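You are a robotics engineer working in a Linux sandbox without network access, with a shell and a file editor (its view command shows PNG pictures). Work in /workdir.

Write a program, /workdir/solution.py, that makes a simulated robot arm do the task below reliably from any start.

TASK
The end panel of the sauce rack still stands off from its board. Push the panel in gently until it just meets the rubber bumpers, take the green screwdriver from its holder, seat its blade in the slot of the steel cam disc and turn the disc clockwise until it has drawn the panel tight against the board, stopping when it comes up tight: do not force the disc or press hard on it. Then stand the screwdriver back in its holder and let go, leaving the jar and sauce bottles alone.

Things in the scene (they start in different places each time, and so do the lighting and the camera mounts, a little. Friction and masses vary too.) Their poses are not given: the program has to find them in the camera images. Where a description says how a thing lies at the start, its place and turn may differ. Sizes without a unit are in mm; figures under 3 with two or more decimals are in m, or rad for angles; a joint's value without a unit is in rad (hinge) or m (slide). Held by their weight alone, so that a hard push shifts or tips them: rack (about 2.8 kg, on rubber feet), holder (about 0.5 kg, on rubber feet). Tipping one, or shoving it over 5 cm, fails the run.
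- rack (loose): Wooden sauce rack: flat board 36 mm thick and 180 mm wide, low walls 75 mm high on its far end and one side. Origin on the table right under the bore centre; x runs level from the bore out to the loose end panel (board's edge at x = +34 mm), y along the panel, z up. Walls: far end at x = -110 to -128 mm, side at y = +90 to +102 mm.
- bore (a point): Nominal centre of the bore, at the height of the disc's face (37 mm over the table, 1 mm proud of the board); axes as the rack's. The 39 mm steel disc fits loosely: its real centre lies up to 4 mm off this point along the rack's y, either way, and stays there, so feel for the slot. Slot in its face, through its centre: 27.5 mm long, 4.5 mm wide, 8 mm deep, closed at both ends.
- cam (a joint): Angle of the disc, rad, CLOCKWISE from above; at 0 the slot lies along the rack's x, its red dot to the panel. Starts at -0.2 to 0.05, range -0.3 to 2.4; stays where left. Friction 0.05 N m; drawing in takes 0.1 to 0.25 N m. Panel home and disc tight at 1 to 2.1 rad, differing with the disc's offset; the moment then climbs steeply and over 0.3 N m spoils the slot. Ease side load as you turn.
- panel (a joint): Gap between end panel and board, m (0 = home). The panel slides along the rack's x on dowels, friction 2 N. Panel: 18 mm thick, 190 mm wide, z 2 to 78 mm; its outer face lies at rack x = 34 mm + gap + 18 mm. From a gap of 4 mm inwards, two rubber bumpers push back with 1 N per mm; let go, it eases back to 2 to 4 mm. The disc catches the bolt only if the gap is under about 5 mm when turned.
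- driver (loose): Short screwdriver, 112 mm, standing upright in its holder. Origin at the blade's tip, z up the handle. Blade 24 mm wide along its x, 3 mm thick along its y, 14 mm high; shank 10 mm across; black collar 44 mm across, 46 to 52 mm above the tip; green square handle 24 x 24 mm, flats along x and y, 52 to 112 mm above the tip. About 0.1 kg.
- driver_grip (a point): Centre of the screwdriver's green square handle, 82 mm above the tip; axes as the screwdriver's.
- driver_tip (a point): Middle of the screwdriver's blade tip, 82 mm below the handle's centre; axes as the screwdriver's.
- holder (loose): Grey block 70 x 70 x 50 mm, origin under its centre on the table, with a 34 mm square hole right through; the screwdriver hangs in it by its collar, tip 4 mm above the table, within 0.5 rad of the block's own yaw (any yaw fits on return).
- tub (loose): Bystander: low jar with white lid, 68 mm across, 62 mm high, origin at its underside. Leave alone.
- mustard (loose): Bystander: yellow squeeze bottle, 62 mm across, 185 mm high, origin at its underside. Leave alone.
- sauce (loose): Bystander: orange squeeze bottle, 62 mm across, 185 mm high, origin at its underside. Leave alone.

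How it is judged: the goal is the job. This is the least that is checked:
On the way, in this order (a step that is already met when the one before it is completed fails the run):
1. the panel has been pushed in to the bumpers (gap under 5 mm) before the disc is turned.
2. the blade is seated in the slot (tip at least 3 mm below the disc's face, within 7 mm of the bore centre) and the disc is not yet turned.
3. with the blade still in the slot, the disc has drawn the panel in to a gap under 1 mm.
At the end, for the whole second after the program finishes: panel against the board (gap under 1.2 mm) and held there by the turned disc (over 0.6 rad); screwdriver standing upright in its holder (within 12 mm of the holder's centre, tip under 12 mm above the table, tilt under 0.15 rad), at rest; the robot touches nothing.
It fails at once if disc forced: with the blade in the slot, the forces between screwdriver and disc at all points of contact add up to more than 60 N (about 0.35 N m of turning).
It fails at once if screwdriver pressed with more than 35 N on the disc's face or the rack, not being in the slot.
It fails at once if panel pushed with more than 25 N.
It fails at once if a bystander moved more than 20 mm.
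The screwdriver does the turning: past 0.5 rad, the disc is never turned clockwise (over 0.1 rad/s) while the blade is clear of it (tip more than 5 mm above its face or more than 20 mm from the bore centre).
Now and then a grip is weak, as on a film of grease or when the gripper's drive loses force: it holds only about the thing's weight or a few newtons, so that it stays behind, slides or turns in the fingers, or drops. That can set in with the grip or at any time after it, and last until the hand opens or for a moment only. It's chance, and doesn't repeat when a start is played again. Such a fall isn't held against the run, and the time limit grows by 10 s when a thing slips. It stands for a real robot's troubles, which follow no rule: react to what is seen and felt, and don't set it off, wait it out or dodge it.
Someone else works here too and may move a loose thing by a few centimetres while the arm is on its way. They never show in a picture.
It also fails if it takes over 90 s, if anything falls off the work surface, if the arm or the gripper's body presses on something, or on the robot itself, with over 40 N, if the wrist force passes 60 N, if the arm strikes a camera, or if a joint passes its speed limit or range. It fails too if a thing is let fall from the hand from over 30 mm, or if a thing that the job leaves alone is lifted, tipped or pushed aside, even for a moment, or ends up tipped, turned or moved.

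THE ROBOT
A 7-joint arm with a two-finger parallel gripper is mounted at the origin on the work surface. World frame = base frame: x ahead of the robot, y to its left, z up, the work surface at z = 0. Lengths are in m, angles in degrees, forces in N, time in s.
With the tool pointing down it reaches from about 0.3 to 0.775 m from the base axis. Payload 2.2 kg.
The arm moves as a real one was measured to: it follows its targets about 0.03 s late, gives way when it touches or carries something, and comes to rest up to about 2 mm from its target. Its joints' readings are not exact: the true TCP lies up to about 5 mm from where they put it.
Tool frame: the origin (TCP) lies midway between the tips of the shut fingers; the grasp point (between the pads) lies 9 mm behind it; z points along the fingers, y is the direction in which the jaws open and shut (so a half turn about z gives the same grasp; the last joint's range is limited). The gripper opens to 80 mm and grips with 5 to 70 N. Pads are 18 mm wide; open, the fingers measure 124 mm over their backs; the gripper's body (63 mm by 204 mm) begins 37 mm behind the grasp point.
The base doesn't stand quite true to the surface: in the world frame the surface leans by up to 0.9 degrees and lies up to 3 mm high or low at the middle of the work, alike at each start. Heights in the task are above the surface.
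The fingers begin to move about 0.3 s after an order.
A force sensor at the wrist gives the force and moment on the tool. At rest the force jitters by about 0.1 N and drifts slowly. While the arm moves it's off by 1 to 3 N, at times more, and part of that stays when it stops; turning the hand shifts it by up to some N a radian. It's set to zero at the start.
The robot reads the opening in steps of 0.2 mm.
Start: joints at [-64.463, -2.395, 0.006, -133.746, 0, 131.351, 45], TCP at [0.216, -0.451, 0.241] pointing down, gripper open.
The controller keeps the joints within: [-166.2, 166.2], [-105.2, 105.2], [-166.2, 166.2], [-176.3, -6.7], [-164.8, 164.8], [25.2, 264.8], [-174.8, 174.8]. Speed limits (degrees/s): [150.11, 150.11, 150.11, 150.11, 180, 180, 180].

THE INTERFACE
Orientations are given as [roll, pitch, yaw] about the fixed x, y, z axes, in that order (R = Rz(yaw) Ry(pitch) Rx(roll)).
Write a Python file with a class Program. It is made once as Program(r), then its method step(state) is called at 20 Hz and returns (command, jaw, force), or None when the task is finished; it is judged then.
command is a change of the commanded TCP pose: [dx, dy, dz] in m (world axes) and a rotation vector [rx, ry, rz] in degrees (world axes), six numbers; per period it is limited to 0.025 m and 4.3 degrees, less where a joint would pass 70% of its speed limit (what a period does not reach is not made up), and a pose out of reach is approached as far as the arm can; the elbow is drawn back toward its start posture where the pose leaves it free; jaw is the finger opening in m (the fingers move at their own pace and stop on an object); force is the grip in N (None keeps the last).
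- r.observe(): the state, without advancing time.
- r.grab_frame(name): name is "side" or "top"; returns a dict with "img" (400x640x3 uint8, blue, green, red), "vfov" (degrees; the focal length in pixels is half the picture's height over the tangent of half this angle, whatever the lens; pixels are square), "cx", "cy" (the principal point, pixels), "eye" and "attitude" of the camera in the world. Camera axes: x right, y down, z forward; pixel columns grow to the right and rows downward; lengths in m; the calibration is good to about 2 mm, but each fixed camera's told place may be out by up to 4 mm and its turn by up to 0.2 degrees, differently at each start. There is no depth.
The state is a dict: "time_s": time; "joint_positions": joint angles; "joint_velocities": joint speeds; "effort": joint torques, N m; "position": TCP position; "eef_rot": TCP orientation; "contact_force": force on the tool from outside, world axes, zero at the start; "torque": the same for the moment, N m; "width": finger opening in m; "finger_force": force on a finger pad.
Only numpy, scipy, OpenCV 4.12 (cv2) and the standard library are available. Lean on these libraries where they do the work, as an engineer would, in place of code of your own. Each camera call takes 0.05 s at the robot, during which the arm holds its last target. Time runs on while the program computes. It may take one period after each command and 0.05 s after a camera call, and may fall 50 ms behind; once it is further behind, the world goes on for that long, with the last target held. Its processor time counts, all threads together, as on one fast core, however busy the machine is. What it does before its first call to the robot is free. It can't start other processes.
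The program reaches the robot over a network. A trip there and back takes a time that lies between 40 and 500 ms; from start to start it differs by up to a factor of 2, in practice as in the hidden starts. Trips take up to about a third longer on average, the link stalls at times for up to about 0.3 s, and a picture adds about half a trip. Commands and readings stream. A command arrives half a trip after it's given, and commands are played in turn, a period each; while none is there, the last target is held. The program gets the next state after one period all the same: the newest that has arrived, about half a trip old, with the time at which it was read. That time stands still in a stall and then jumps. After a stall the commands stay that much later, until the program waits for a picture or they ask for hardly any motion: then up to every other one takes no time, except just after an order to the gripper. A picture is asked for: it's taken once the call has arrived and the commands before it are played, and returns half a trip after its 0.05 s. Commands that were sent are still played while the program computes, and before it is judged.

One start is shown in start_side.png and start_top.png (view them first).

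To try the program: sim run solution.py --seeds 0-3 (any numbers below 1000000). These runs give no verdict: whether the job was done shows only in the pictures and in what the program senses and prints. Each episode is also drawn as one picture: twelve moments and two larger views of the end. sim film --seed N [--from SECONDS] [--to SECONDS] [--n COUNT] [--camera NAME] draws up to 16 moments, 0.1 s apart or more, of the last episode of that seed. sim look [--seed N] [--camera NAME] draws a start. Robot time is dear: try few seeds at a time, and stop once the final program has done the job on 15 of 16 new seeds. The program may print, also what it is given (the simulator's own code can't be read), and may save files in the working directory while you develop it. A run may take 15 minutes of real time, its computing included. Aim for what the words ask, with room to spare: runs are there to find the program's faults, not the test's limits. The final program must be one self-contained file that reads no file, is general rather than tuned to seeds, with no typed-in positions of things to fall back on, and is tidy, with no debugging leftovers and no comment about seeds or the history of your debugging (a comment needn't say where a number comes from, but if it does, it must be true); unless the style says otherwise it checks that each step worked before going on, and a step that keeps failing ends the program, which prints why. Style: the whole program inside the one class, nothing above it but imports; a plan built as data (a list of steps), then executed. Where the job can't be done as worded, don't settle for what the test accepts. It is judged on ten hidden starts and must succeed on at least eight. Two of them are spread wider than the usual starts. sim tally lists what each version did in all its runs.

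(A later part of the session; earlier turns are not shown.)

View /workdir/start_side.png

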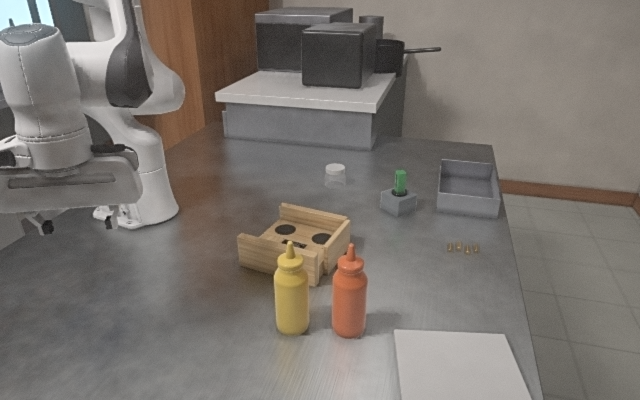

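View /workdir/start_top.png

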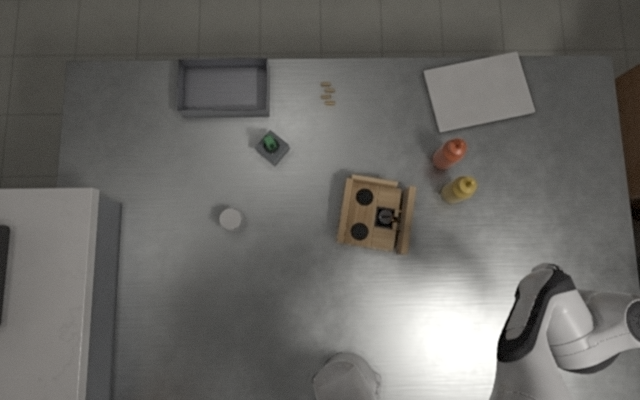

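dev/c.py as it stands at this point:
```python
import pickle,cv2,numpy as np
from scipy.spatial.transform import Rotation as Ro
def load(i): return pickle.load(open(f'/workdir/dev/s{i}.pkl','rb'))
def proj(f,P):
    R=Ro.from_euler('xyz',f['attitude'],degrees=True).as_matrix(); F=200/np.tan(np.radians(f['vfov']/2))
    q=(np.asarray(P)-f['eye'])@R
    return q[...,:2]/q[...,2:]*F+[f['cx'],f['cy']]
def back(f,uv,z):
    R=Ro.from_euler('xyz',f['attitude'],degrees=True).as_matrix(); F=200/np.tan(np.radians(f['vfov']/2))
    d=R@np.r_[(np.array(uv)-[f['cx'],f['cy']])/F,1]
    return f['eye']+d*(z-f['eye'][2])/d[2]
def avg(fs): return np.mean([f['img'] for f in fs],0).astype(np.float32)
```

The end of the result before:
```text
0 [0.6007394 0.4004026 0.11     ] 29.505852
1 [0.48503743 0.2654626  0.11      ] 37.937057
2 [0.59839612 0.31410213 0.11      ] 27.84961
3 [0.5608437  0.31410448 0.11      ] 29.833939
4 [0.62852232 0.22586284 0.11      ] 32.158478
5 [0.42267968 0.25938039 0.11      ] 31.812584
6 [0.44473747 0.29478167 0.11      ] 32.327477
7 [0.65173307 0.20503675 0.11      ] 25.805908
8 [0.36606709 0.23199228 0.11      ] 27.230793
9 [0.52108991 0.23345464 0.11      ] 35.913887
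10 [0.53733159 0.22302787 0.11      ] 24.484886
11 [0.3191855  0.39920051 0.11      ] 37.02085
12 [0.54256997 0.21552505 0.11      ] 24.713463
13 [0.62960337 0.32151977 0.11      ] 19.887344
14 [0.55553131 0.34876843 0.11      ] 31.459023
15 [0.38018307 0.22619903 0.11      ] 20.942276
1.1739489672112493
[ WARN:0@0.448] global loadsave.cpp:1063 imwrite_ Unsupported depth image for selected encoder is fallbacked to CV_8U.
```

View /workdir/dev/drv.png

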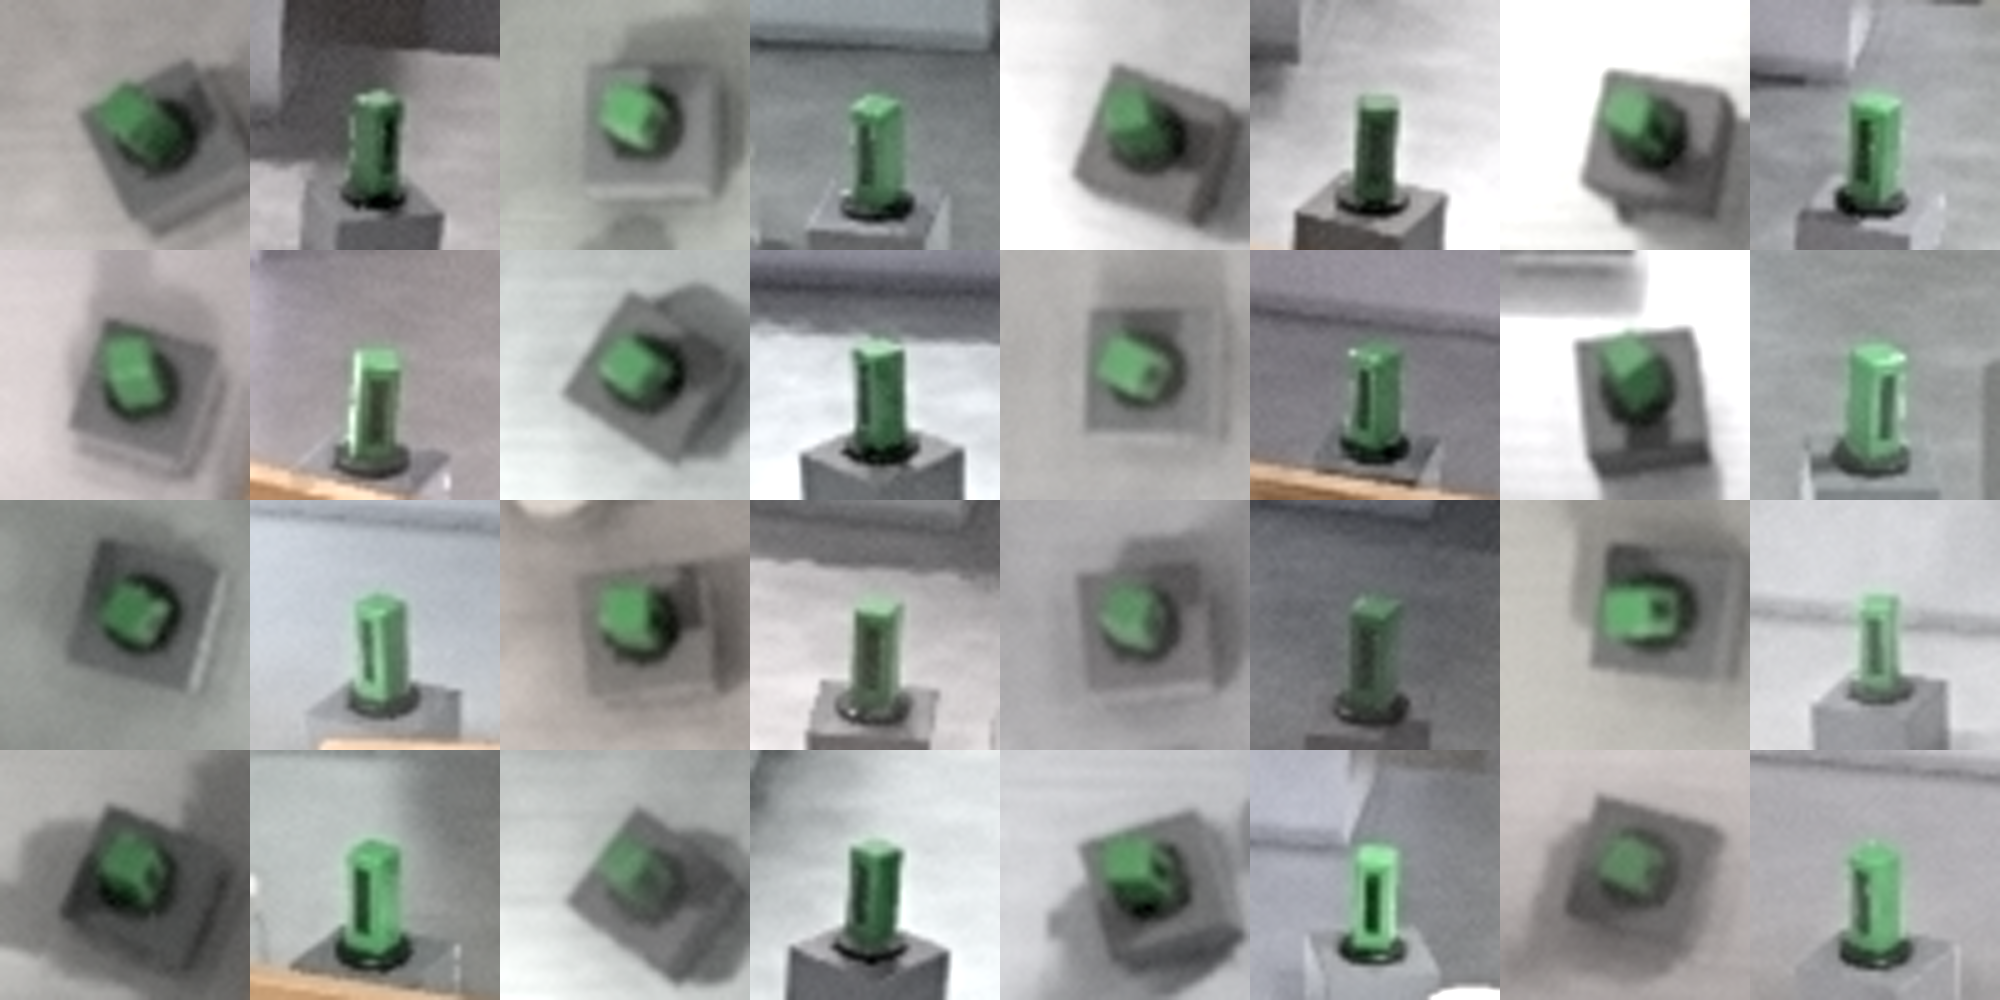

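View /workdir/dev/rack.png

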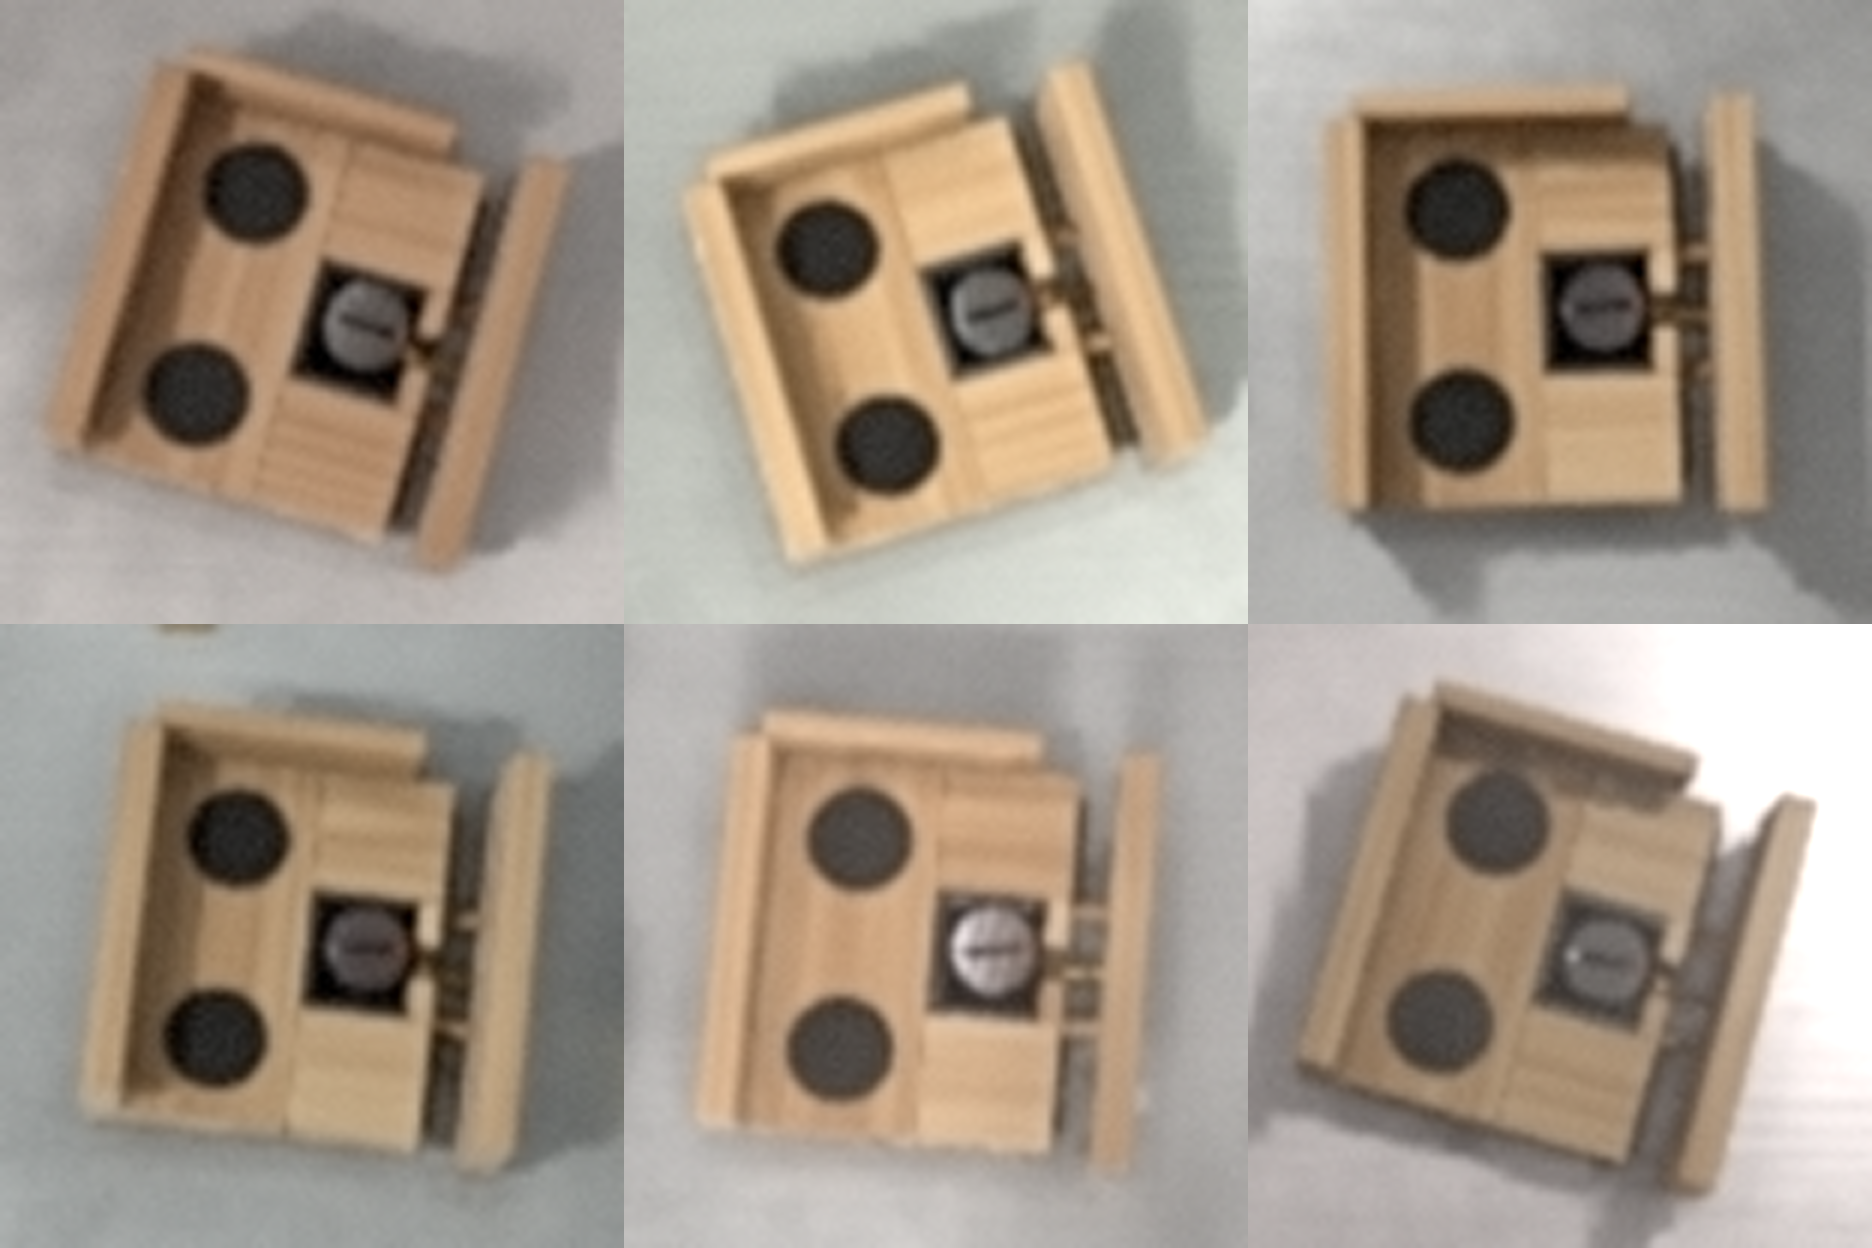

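```bash
cd /workdir/dev; cat > m.py <<'E'
from c import *
from scipy.optimize import minimize
def rect(f,im,c,yaw,z,xs,ys):
    X,Y=np.meshgrid(xs,ys); cs,sn=np.cos(yaw),np.sin(yaw)
    P=np.stack([c[0]+cs*X-sn*Y,c[1]+sn*X+cs*Y,np.full_like(X,z)],-1)
    uv=proj(f,P).astype(np.float32); return cv2.remap(im,uv[...,0],uv[...,1],cv2.INTER_CUBIC)
A=[];B=[];S=[]
for i in range(16):
    d=load(i);f=d['top'][0];im=avg(d['top'])
    w=(im[...,2]-im[...,0])/(im.sum(2)+20)
    m=(w>.09).astype(np.uint8); m=cv2.morphologyEx(m,cv2.MORPH_CLOSE,np.ones((2,2)))
    cs,h=cv2.findContours(m,cv2.RETR_CCOMP,cv2.CHAIN_APPROX_NONE)
    C=[]
    for c,hh in zip(cs,h[0]):
        if hh[3]>=0 and 120<cv2.contourArea(c)<330:
            (x,y),r=cv2.minEnclosingCircle(c)
            if cv2.contourArea(c)/(np.pi*r*r)>.7:
                def cost(p):
                    a=np.linspace(0,6.283,60,endpoint=False); g=lambda r:cv2.remap(im[...,2].copy(),(p[0]+r*np.cos(a)).astype('f')[None],(p[1]+r*np.sin(a)).astype('f')[None],cv2.INTER_CUBIC)
                    return (g(p[2]-.8)-g(p[2]+.8)).mean()
                p=minimize(cost,[x,y,7.7],method='Powell').x
                C.append(back(f,p[:2],.036)); R=np.linalg.norm(back(f,p[:2]+[p[2],0],.036)-C[-1])
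    if len(C)!=2: print(i,len(C)); continue
    C.sort(key=lambda p:p[0]); v=C[1]-C[0]; yaw=np.arctan2(v[1],v[0])-np.pi/2; c=(C[0]+C[1])/2
    print(i,c.round(3),np.degrees(yaw).round(1),np.linalg.norm(v).round(4),R.round(4))
    xs=np.arange(-.08,.16,.00025);ys=np.arange(-.12,.12,.00025)
    A.append(rect(f,im,c,yaw,.036,xs,ys));B.append(rect(f,im,c,yaw,.075,xs,ys))
a=np.mean(A,0);b=np.mean(B,0)
cv2.imwrite('rack.png',(np.hstack([a,b])*1.5).clip(0,255).astype('u1'))
from scipy.signal import find_peaks
def pk(p,xs):
    g=np.abs(np.gradient(cv2.GaussianBlur(p[None],(0,0),2)[0])); print((xs[find_peaks(g,height=.6)[0]]*1000).round(1))
pk(a[400:430,:,2].mean(0),xs);pk(a[530:560,:,2].mean(0),xs);pk(a[200:230,:,2].mean(0),xs);pk(a[:,505:525,2].mean(1),ys);pk(b[200:230,:,2].mean(0),xs);pk(a[470:490,:,2].mean(0),xs)
E
python3 m.py
```

View /workdir/dev/rack.png

```text
0 3
1 [0.498 0.006 0.036] -131.2 0.0651 0.0166
2 1
3 3
4 1
5 3
6 [0.472 0.139 0.036] -94.0 0.0998 0.0246
7 3
8 [0.441 0.042 0.036] -141.9 0.0889 0.0219
9 [ 0.454 -0.028  0.036] -141.2 0.0825 0.0208
10 3
11 1
12 [0.502 0.052 0.036] -156.1 0.0724 0.0221
13 3
14 [0.491 0.11  0.036] -77.4 0.1 0.0244
15 [0.495 0.012 0.036] -105.4 0.1 0.0251
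[-61.7 -16.7  17.8  37.8  43.   91.  101.8 118.5]
[-61.2   8.3  37.8  43.5  51.5  81.3  83.   91.3 102. ]
[-61.5 -44.2 -19.5 -17.    9.3  18.  101.8]
[-89.7 -30.2 -28.   -4.5  23.5  29.5  47.   65.8  67.3]
[-58.7 -42.7 -21.7 -19.   21.3  98.5]
[-64.   37.8  48.5  55.5 118.8]
```

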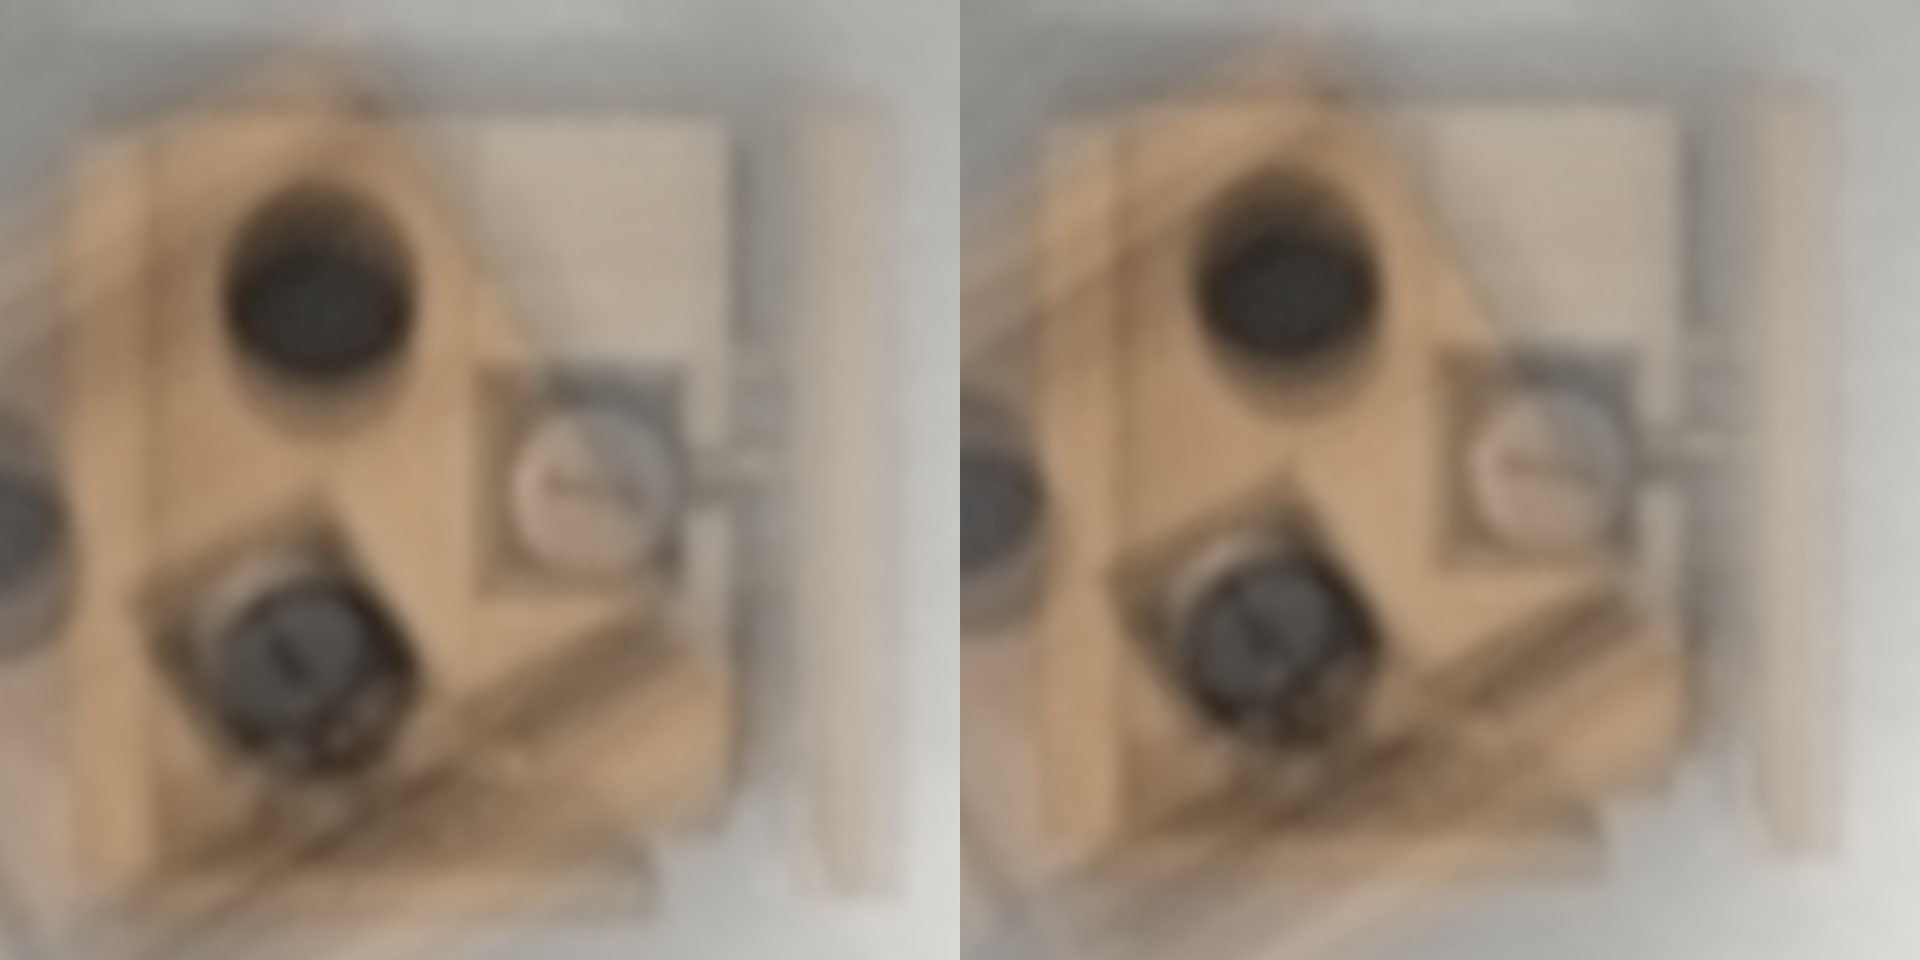

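```bash
cd /workdir/dev; cat > vis.py <<'E'
import cv2
import numpy as np
from scipy.ndimage import map_coordinates
from scipy.optimize import least_squares, minimize
from scipy.spatial.transform import Rotation


class Program:
    BOARD_Z, DISC_Z = 0.036, 0.037
    RECESSES, RECESS_RADIUS = ((-0.068, -0.05), (-0.068, 0.05)), 0.025
    BORE = (-0.029, 0.023, -0.028, 0.028)
    MAP_STEP = 0.004

    # ------------------------------------------------------------ geometry

    @staticmethod
    def place(pose, points):
        """World coordinates of points given in the frame of a pose (x, y, yaw)."""
        c, s = np.cos(pose[2]), np.sin(pose[2])
        return np.asarray(points) @ np.array([[c, s, 0], [-s, c, 0], [0, 0, 1]]) + [pose[0], pose[1], 0]

    @staticmethod
    def project(view, points):
        local = (np.asarray(points) - view["eye"]) @ view["axes"]
        return local[..., :2] / local[..., 2:] * view["focal"] + view["centre"]

    @staticmethod
    def unproject(view, pixel, z):
        ray = view["axes"] @ np.append((pixel - view["centre"]) / view["focal"], 1)
        return view["eye"] + ray * (z - view["eye"][2]) / ray[2]

    def sample(self, view, channel, points):
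        pixels = self.project(view, points)
        return map_coordinates(view[channel], [pixels[..., 1], pixels[..., 0]], order=1, mode="nearest")

    @staticmethod
    def grid(xs, ys, z):
        x, y = np.meshgrid(xs, ys)
        return np.stack([x, y, np.full_like(x, z)], axis=-1)

    # ---------------------------------------------------------- perception

    def look(self, camera):
        """One picture, with its camera model and the colour channels the fits use."""
        frame = self.robot.grab_frame(camera)
        blue, green, red = cv2.split(frame["img"].astype(np.float32))
        total = blue + green + red + 30
        return {"eye": np.asarray(frame["eye"]),
                "axes": Rotation.from_euler("xyz", frame["attitude"], degrees=True).as_matrix(),
                "focal": red.shape[0] / 2 / np.tan(np.radians(frame["vfov"] / 2)),
                "centre": np.array([frame["cx"], frame["cy"]]),
                "red": red, "grey": total / 3, "warm": (red - blue) / total,
                "green": green - (red + blue) / 2, "leaf": (green - np.maximum(red, blue)) / total}

    def rack_template(self, yaw):
        """Map of the rack from above: 1 on wood, 0 on its dark openings and around it."""
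        span = np.arange(-40, 41) * self.MAP_STEP
        x, y, _ = np.moveaxis(self.place((0, 0, -yaw), self.grid(span, span, 0)), -1, 0)
        wood = (x > -0.128) & (x < 0.034) & (y > -0.09) & (y < 0.102)
        wood &= ~((x > self.BORE[0]) & (x < self.BORE[1]) & (np.abs(y) < self.BORE[3]))
        for cx, cy in self.RECESSES:
            wood &= np.hypot(x - cx, y - cy) > self.RECESS_RADIUS
        return wood.astype(np.float32)

    def rack_outline(self):
        """Points on the rims of the rack's dark openings, and their outward normals."""
        turn = np.linspace(0, 2 * np.pi, 32, endpoint=False)
        ring = np.column_stack([np.cos(turn), np.sin(turn), 0 * turn])
        points = [ring * self.RECESS_RADIUS + [x, y, self.BOARD_Z] for x, y in self.RECESSES]
        normals = [ring, ring]
        for along in np.linspace(-0.022, 0.016, 8):
            points.append([[along, self.BORE[2], self.BOARD_Z], [along, self.BORE[3], self.BOARD_Z],
                           [self.BORE[0], along + 0.003, self.BOARD_Z]])
            normals.append([[0, -1, 0], [0, 1, 0], [-1, 0, 0]])
        return np.vstack(points), np.vstack(normals)

    def edge_offsets(self, view, channel, points, normals, reach):
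        """Distance along each normal to the steepest rise of a channel, and the profile there."""
        steps = np.arange(-reach - 0.003, reach + 0.0031, 0.0005)
        profile = self.sample(view, channel, points[:, None] + steps[:, None] * normals[:, None])
        low, high = profile[:, :-12], profile[:, 12:]
        best = (high - low).argmax(axis=1)
        rows = np.arange(len(points))
        return steps[6:-6][best], low[rows, best], high[rows, best]

    def fit_rack(self, view, pose):
        """Refine a rack pose on the rims; also the share of the rims that was really seen."""
        points, normals = self.rack_outline()
        for reach in (0.008, 0.004, 0.003):
            world, outward = self.place(pose, points), self.place((0, 0, pose[2]), normals)
            offset, low, high = self.edge_offsets(view, "red", world, outward, reach)
            found = world + offset[:, None] * outward
            good = (high > 1.15 * low + 2) & (self.sample(view, "warm", found + 0.006 * outward) > 0.06)
            if good.sum() < 12:
                return pose, 0.0

            def misfit(trial):
                return ((self.place(trial, points) - found) * outward).sum(axis=1)[good]

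            pose = least_squares(misfit, pose, loss="cauchy", f_scale=reach / 4, x_scale=[1, 1, 15]).x
        return pose, (np.abs(misfit(pose)) < 0.0015).sum() / len(points)

    def find_rack(self, view):
        xs, ys = np.arange(0.1, 0.95, self.MAP_STEP), np.arange(-0.5, 0.6, self.MAP_STEP)
        wood = np.clip(self.sample(view, "warm", self.grid(xs, ys, self.BOARD_Z)), 0.03, 0.13)
        matches = []
        for yaw, template in self.rack_templates:
            _, score, _, (col, row) = cv2.minMaxLoc(cv2.matchTemplate(wood, template, cv2.TM_CCOEFF))
            matches.append((score, xs[col + 40], ys[row + 40], yaw))
        fits = [self.fit_rack(view, np.array(match[1:])) for match in sorted(matches)[-2:]]
        return max(fits, key=lambda fit: fit[1])

    def find_gap(self, view, rack):
        """Gap of the panel, from the outline of its outer face."""
        inward = self.place((0, 0, rack[2]), [-1, 0, 0])
        face_hidden = (view["eye"] - self.place(rack, [0.07, 0, 0])) @ inward > 0
        points = self.grid([0.07], np.linspace(-0.08, 0.08, 25), 0.078 if face_hidden else 0.002)[:, 0]
        offset, _, _ = self.edge_offsets(view, "warm", self.place(rack, points), np.tile(inward, (25, 1)), 0.026)
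        return 0.07 - np.median(offset) - 0.052

    def find_slot(self, view, rack):
        """Offset of the disc along the rack's y, and the slot's angle (anticlockwise)."""
        points = self.grid(np.linspace(-0.012, 0.009, 15), np.linspace(-0.007, 0.007, 15), self.DISC_Z)
        groove = np.exp(-0.5 * (points[..., 1] / 0.0028) ** 2)
        groove -= groove.mean()

        def cost(slot):
            return (self.sample(view, "grey", self.place(rack, self.place((0, *slot), points))) * groove).sum()

        start = min(((y, a) for y in np.linspace(-0.005, 0.005, 7) for a in (-0.05, 0.1, 0.25)), key=cost)
        simplex = start + np.array([[0, 0], [0.001, 0], [0, 0.05]])
        return minimize(cost, start, method="Nelder-Mead", options={"initial_simplex": simplex, "maxfev": 50}).x

    def handle_misfit(self, view, corner, pose):
        """How badly a drawing of the striped handle explains the green in a 40-pixel patch."""
        faces = [np.array([[-12, -12, 112], [12, -12, 112], [12, 12, 112], [-12, 12, 112]])]
        for quarter in range(4):
            turn = (0, 0, quarter * np.pi / 2)
            if (view["eye"] - self.place(pose, [0, 0, 0])) @ self.place((0, 0, pose[2] + turn[2]), [1, 0, 0]) > 0.012:
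                faces.append(self.place(turn, [[12, -12, 52], [12, 12, 52], [12, 12, 112], [12, -12, 112]]))
                if quarter % 2 == 0:
                    faces.append(self.place(turn, [[12, -4, 60], [12, 4, 60], [12, 4, 104], [12, -4, 104]]))
        layers = [np.ones(1600)]
        outlines = self.project(view, self.place(pose, np.array(faces) / 1000 + [0, 0, 0.004]))
        for outline in np.int32(((outlines - corner + 0.5) * 4 - 0.5) * 16):
            layer = cv2.fillConvexPoly(np.zeros((160, 160), np.uint8), outline, 255, cv2.LINE_8, 4)
            layer = cv2.resize(layer, (40, 40), interpolation=cv2.INTER_AREA) / np.float32(255)
            layers.append(cv2.GaussianBlur(layer, (5, 5), 0.9).ravel())
        layers = np.array(layers)
        patch = view["green"][corner[1]:corner[1] + 40, corner[0]:corner[0] + 40].ravel()
        shades = np.linalg.solve(layers @ layers.T + 1e-3 * np.eye(len(layers)), layers @ patch)
        return np.mean((shades @ layers - patch) ** 2) / patch.var()

    def green_blob(self, view, near=None, radius=40):
        """Centre (pixels) and area of the strongest green patch, or None."""
        mask = (cv2.GaussianBlur(view["leaf"], (0, 0), 0.8) > 0.035).astype(np.uint8)
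        count, labels, stats, centres = cv2.connectedComponentsWithStats(mask)
        strength = np.bincount(labels.ravel(), view["leaf"].ravel(), count)
        blobs = [i for i in range(1, count) if 20 < stats[i, cv2.CC_STAT_AREA] < 900
                 and (near is None or np.linalg.norm(centres[i] - near) < radius)]
        if not blobs:
            return None
        best = max(blobs, key=lambda i: strength[i])
        return centres[best], stats[best, cv2.CC_STAT_AREA]

    def fit_handle(self, view, pixel, yaws):
        """Pose of the screwdriver standing in its holder, as one camera sees it, and the misfit."""
        corner = np.clip(np.int32(pixel) - 20, 0, np.array(view["green"].shape[::-1]) - 40)

        def pose(trial):
            return np.append(self.unproject(view, trial[:2], 0.086)[:2], trial[2])

        def cost(trial):
            return self.handle_misfit(view, corner, pose(trial))

        start = min((np.append(pixel, yaw) for yaw in yaws), key=cost)
        simplex = start + np.vstack([np.zeros(3), np.diag([0.7, 0.7, 0.15])])
        best = minimize(cost, start, method="Nelder-Mead", options={"initial_simplex": simplex, "maxfev": 50})
        return pose(best.x), best.fun
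E
cat > t1.py <<'E'
from c import *; import time,sys
from vis import Program
np.set_printoptions(precision=1,suppress=True,linewidth=200)
cv2.setNumThreads(1)
p=Program(); p.rack_templates=[(y,p.rack_template(y)) for y in np.radians(np.arange(-180,180,10))]
class R:
    def grab_frame(s,n): return d[n][s.k]
p.robot=R()
for i in range(16):
  d=load(i)
  for k in (0,1):
    p.robot.k=k
    t0=time.time();T=p.look('top');S=p.look('side');t1=time.time()
    r,q=p.find_rack(T);t2=time.time(); rs,qs=p.fit_rack(S,r); g=p.find_gap(T,r); sl=p.find_slot(T,r);t3=time.time()
    bt=p.green_blob(T); bs=p.green_blob(S)
    ys=np.radians(np.arange(-180,0,15))
    ht,et=p.fit_handle(T,bt[0],ys); hs,es=p.fit_handle(S,bs[0],ys);t4=time.time()
    u=[1e3,1e3,57.3]
    print(i,r*u,'%.2f'%q,(rs-r)*u,'%.2f'%qs,'gap %.1f'%(g*1e3),sl*[1e3,57.3],'|',bt[1],bs[1],ht*u,'%.2f'%et,(hs-ht)*u,'%.2f'%es)
print(np.diff([t0,t1,t2,t3,t4])*1e3)
E
python3 t1.py
```

```text
0 [ 500.4   -9.7 -106.6] 0.94 [-3.  -3.3  0.7] 0.57 gap 19.0 [ 3.2 -1. ] | 213 200 [ 600.   399.8 -115.9] 0.04 [-1.1 -7.1  5.3] 0.04
0 [ 500.4   -9.8 -106.5] 0.90 [-3.3 -3.4  0.3] 0.53 gap 19.0 [ 3.2 -3. ] | 215 203 [ 599.9  399.9 -118.5] 0.04 [-1.2 -6.4  7.8] 0.04
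1 [539.6 -24.3 -74.7] 0.94 [  6.9 -13.3   0.6] 0.80 gap 24.0 [-1.8  1. ] | 185 234 [486.2 264.6 -19.5] 0.04 [   9.1  -20.8 -109.8] 0.05
1 [539.6 -24.3 -74.7] 0.94 [  7.3 -13.5   0.8] 0.77 gap 24.0 [-1.8  2.1] | 188 237 [486.2 264.6 -12.2] 0.04 [  8.9 -20.7 -30.8] 0.05
2 [ 490.9   69.1 -104.1] 0.95 [-0.8 -5.3  1. ] 0.51 gap 27.5 [1.2 2.7] | 182 140 [598.1 313.2 -87.8] 0.04 [ -1.9 -10.9 -72.3] 0.05
2 [ 490.9   69.1 -104.1] 0.92 [-0.5 -5.2  1. ] 0.52 gap 27.5 [1.7 7.1] | 177 138 [598.7 313.3 -88.5] 0.03 [ -2.3 -11.  -73.4] 0.06
3 [419.8  46.  -87. ] 0.91 [ 5.4 -9.7  0.2] 0.59 gap 22.0 [2.4 7.7] | 180 232 [559.8 312.4 -13.5] 0.04 [  4.4 -18.2 -34.9] 0.05
3 [420.2  46.1 -86.7] 0.88 [ 5.8 -9.8  0.4] 0.58 gap 22.5 [1.8 4.3] | 183 231 [ 559.7  312.6 -109. ] 0.04 [  4.7 -19.   60.9] 0.06
4 [ 549.8   32.4 -104.7] 0.86 [ 2.  -2.6  1. ] 0.69 gap 16.5 [3.5 4.4] | 199 172 [ 629.   225.5 -177.3] 0.05 [  1.4  -3.4 109.6] 0.06
4 [ 549.6   32.2 -104.6] 0.86 [ 2.4 -2.3  0.9] 0.69 gap 16.0 [3.4 3.5] | 197 176 [ 629.2  225.5 -177.4] 0.05 [  1.4  -4.1 112.3] 0.06
5 [614.6 -48.4 -97.5] 0.97 [1.5 2.  1.2] 0.77 gap 25.5 [2.9 2.2] | 195 206 [421.4 258.  -29.9] 0.04 [  0.3  -6.4 -24.3] 0.04
5 [614.4 -48.5 -97.6] 0.89 [1.6 2.1 1.3] 0.80 gap 25.5 [2.6 7.2] | 193 204 [421.4 258.  -30.1] 0.04 [  0.2  -5.9 -24.5] 0.04
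6 [467.8  71.  -93.8] 0.94 [ 6.1 -2.6  0.7] 0.57 gap 20.0 [ 2.3 10.9] | 164 217 [444.3 295.8 -50.4] 0.05 [  7.  -10.9   1.2] 0.05
6 [467.9  71.  -93.8] 0.93 [ 6.2 -2.5  0.8] 0.58 gap 20.0 [2.1 9.5] | 167 215 [444.4 295.7 -35.6] 0.04 [  6.6  -9.4 -13.8] 0.05
7 [430.4  30.3 -99.2] 0.95 [ 1.  -2.3  1.4] 0.57 gap 21.0 [3.2 2.5] | 178 270 [ 653.5  205.1 -138.1] 0.04 [ 1.3 -0.1 92.2] 0.05
7 [430.3  30.2 -99.2] 0.85 [ 0.7 -2.6  0.8] 0.62 gap 21.0 [3.4 2.5] | 180 270 [ 653.2  205.2 -137.7] 0.04 [ 1.5 -0.6 91.1] 0.05
8 [474.   18.3 -80.2] 0.90 [ 1.5 -7.9  0.6] 0.69 gap 13.5 [-0.6  5.3] | 196 203 [ 366.6  230.9 -118.2] 0.04 [  3.5 -15.1  21.2] 0.04
8 [474.2  18.4 -80. ] 0.93 [ 1.  -8.3  0.1] 0.68 gap 13.5 [-0.9  3.8] | 201 203 [ 366.5  230.8 -120.2] 0.05 [  3.9 -14.9  24.5] 0.04
9 [488.2 -54.8 -80.5] 0.90 [-6.1 -2.9  1. ] 0.62 gap 25.0 [0.7 1.7] | 178 129 [ 521.8  233.6 -181.8] 0.03 [-6.3 -7.8 81.6] 0.06
9 [488.5 -54.8 -80.5] 0.93 [-6.2 -2.9  1. ] 0.65 gap 25.5 [0.3 0.2] | 177 136 [ 521.7  233.7 -182.5] 0.03 [-5.7 -8.1 81. ] 0.06
10 [ 495.9  -62.  -102.1] 0.93 [-1.7  8.   0.5] 0.65 gap 18.5 [0.1 3.6] | 130 140 [ 538.6  222.3 -187.6] 0.03 [-1.   5.7 79.3] 0.06
10 [ 496.   -62.1 -102.1] 0.92 [-1.7  8.2  0.8] 0.61 gap 18.5 [0.1 6.6] | 131 147 [ 538.6  222.3 -188.4] 0.03 [-0.5  5.2 80. ] 0.06
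11 [ 582.4  -78.  -106. ] 0.94 [4.  4.4 0.7] 0.70 gap 18.0 [ 2.1 10.2] | 223 123 [ 320.2  398.1 -166.2] 0.04 [ 5.7 -4.1 67.5] 0.04
11 [ 582.2  -77.9 -106. ] 0.90 [4.  4.3 0.5] 0.70 gap 18.0 [ 2.4 11.3] | 224 122 [320.4 398.1 -79. ] 0.04 [  5.3  -4.9 -17.2] 0.04
12 [ 524.1    8.8 -101.1] 0.91 [-3.9 -2.7  1.5] 0.69 gap 22.0 [2.  4.5] | 211 303 [542.9 214.8 -18.7] 0.03 [ -5.6  -6.6 -32.8] 0.04
12 [ 524.4    8.7 -101. ] 0.95 [-4.5 -2.6  1.2] 0.69 gap 22.0 [ 2.4 -0.1] | 215 304 [542.9 214.6 -17.4] 0.03 [ -5.6  -5.7 -34.3] 0.04
13 [608.8 -23.  -98.3] 0.93 [-3.5  0.8  1.3] 0.69 gap 26.5 [0.8 7.9] | 116 184 [629.6 321.9 -27.8] 0.06 [ -4.8   1.1 -30.1] 0.06
13 [608.8 -23.1 -98.4] 0.90 [-3.5  0.8  1.4] 0.64 gap 27.0 [0.9 7.9] | 112 187 [629.2 321.5 -31.3] 0.07 [ -4.4   1.3 -27.1] 0.05
14 [506.4  43.8 -77.3] 0.94 [  3.7 -12.4   1. ] 0.56 gap 11.0 [ 3.  10.9] | 203 232 [ 555.7  348.2 -177.1] 0.03 [  3.2 -22.1 114.1] 0.04
14 [506.3  43.6 -77.4] 0.91 [  3.6 -12.3   0.8] 0.56 gap 10.5 [ 2.9 10.1] | 203 230 [ 555.5  348.  -176.2] 0.03 [  3.2 -21.3 114.8] 0.04
15 [ 477.2  -53.6 -105.6] 0.89 [ 1.7 -5.   0.8] 0.73 gap 20.0 [0.5 6. ] | 112 254 [380.7 227.  -16.7] 0.06 [  3.7 -14.8 -25.1] 0.03
15 [ 476.8  -53.5 -105.7] 0.85 [ 2.2 -5.   0.9] 0.73 gap 19.5 [0.3 4.2] | 112 258 [380.8 226.8 -16.4] 0.06 [  3.3 -13.8 -25.2] 0.03
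[ 1.7 31.   8.6 30.6]
```

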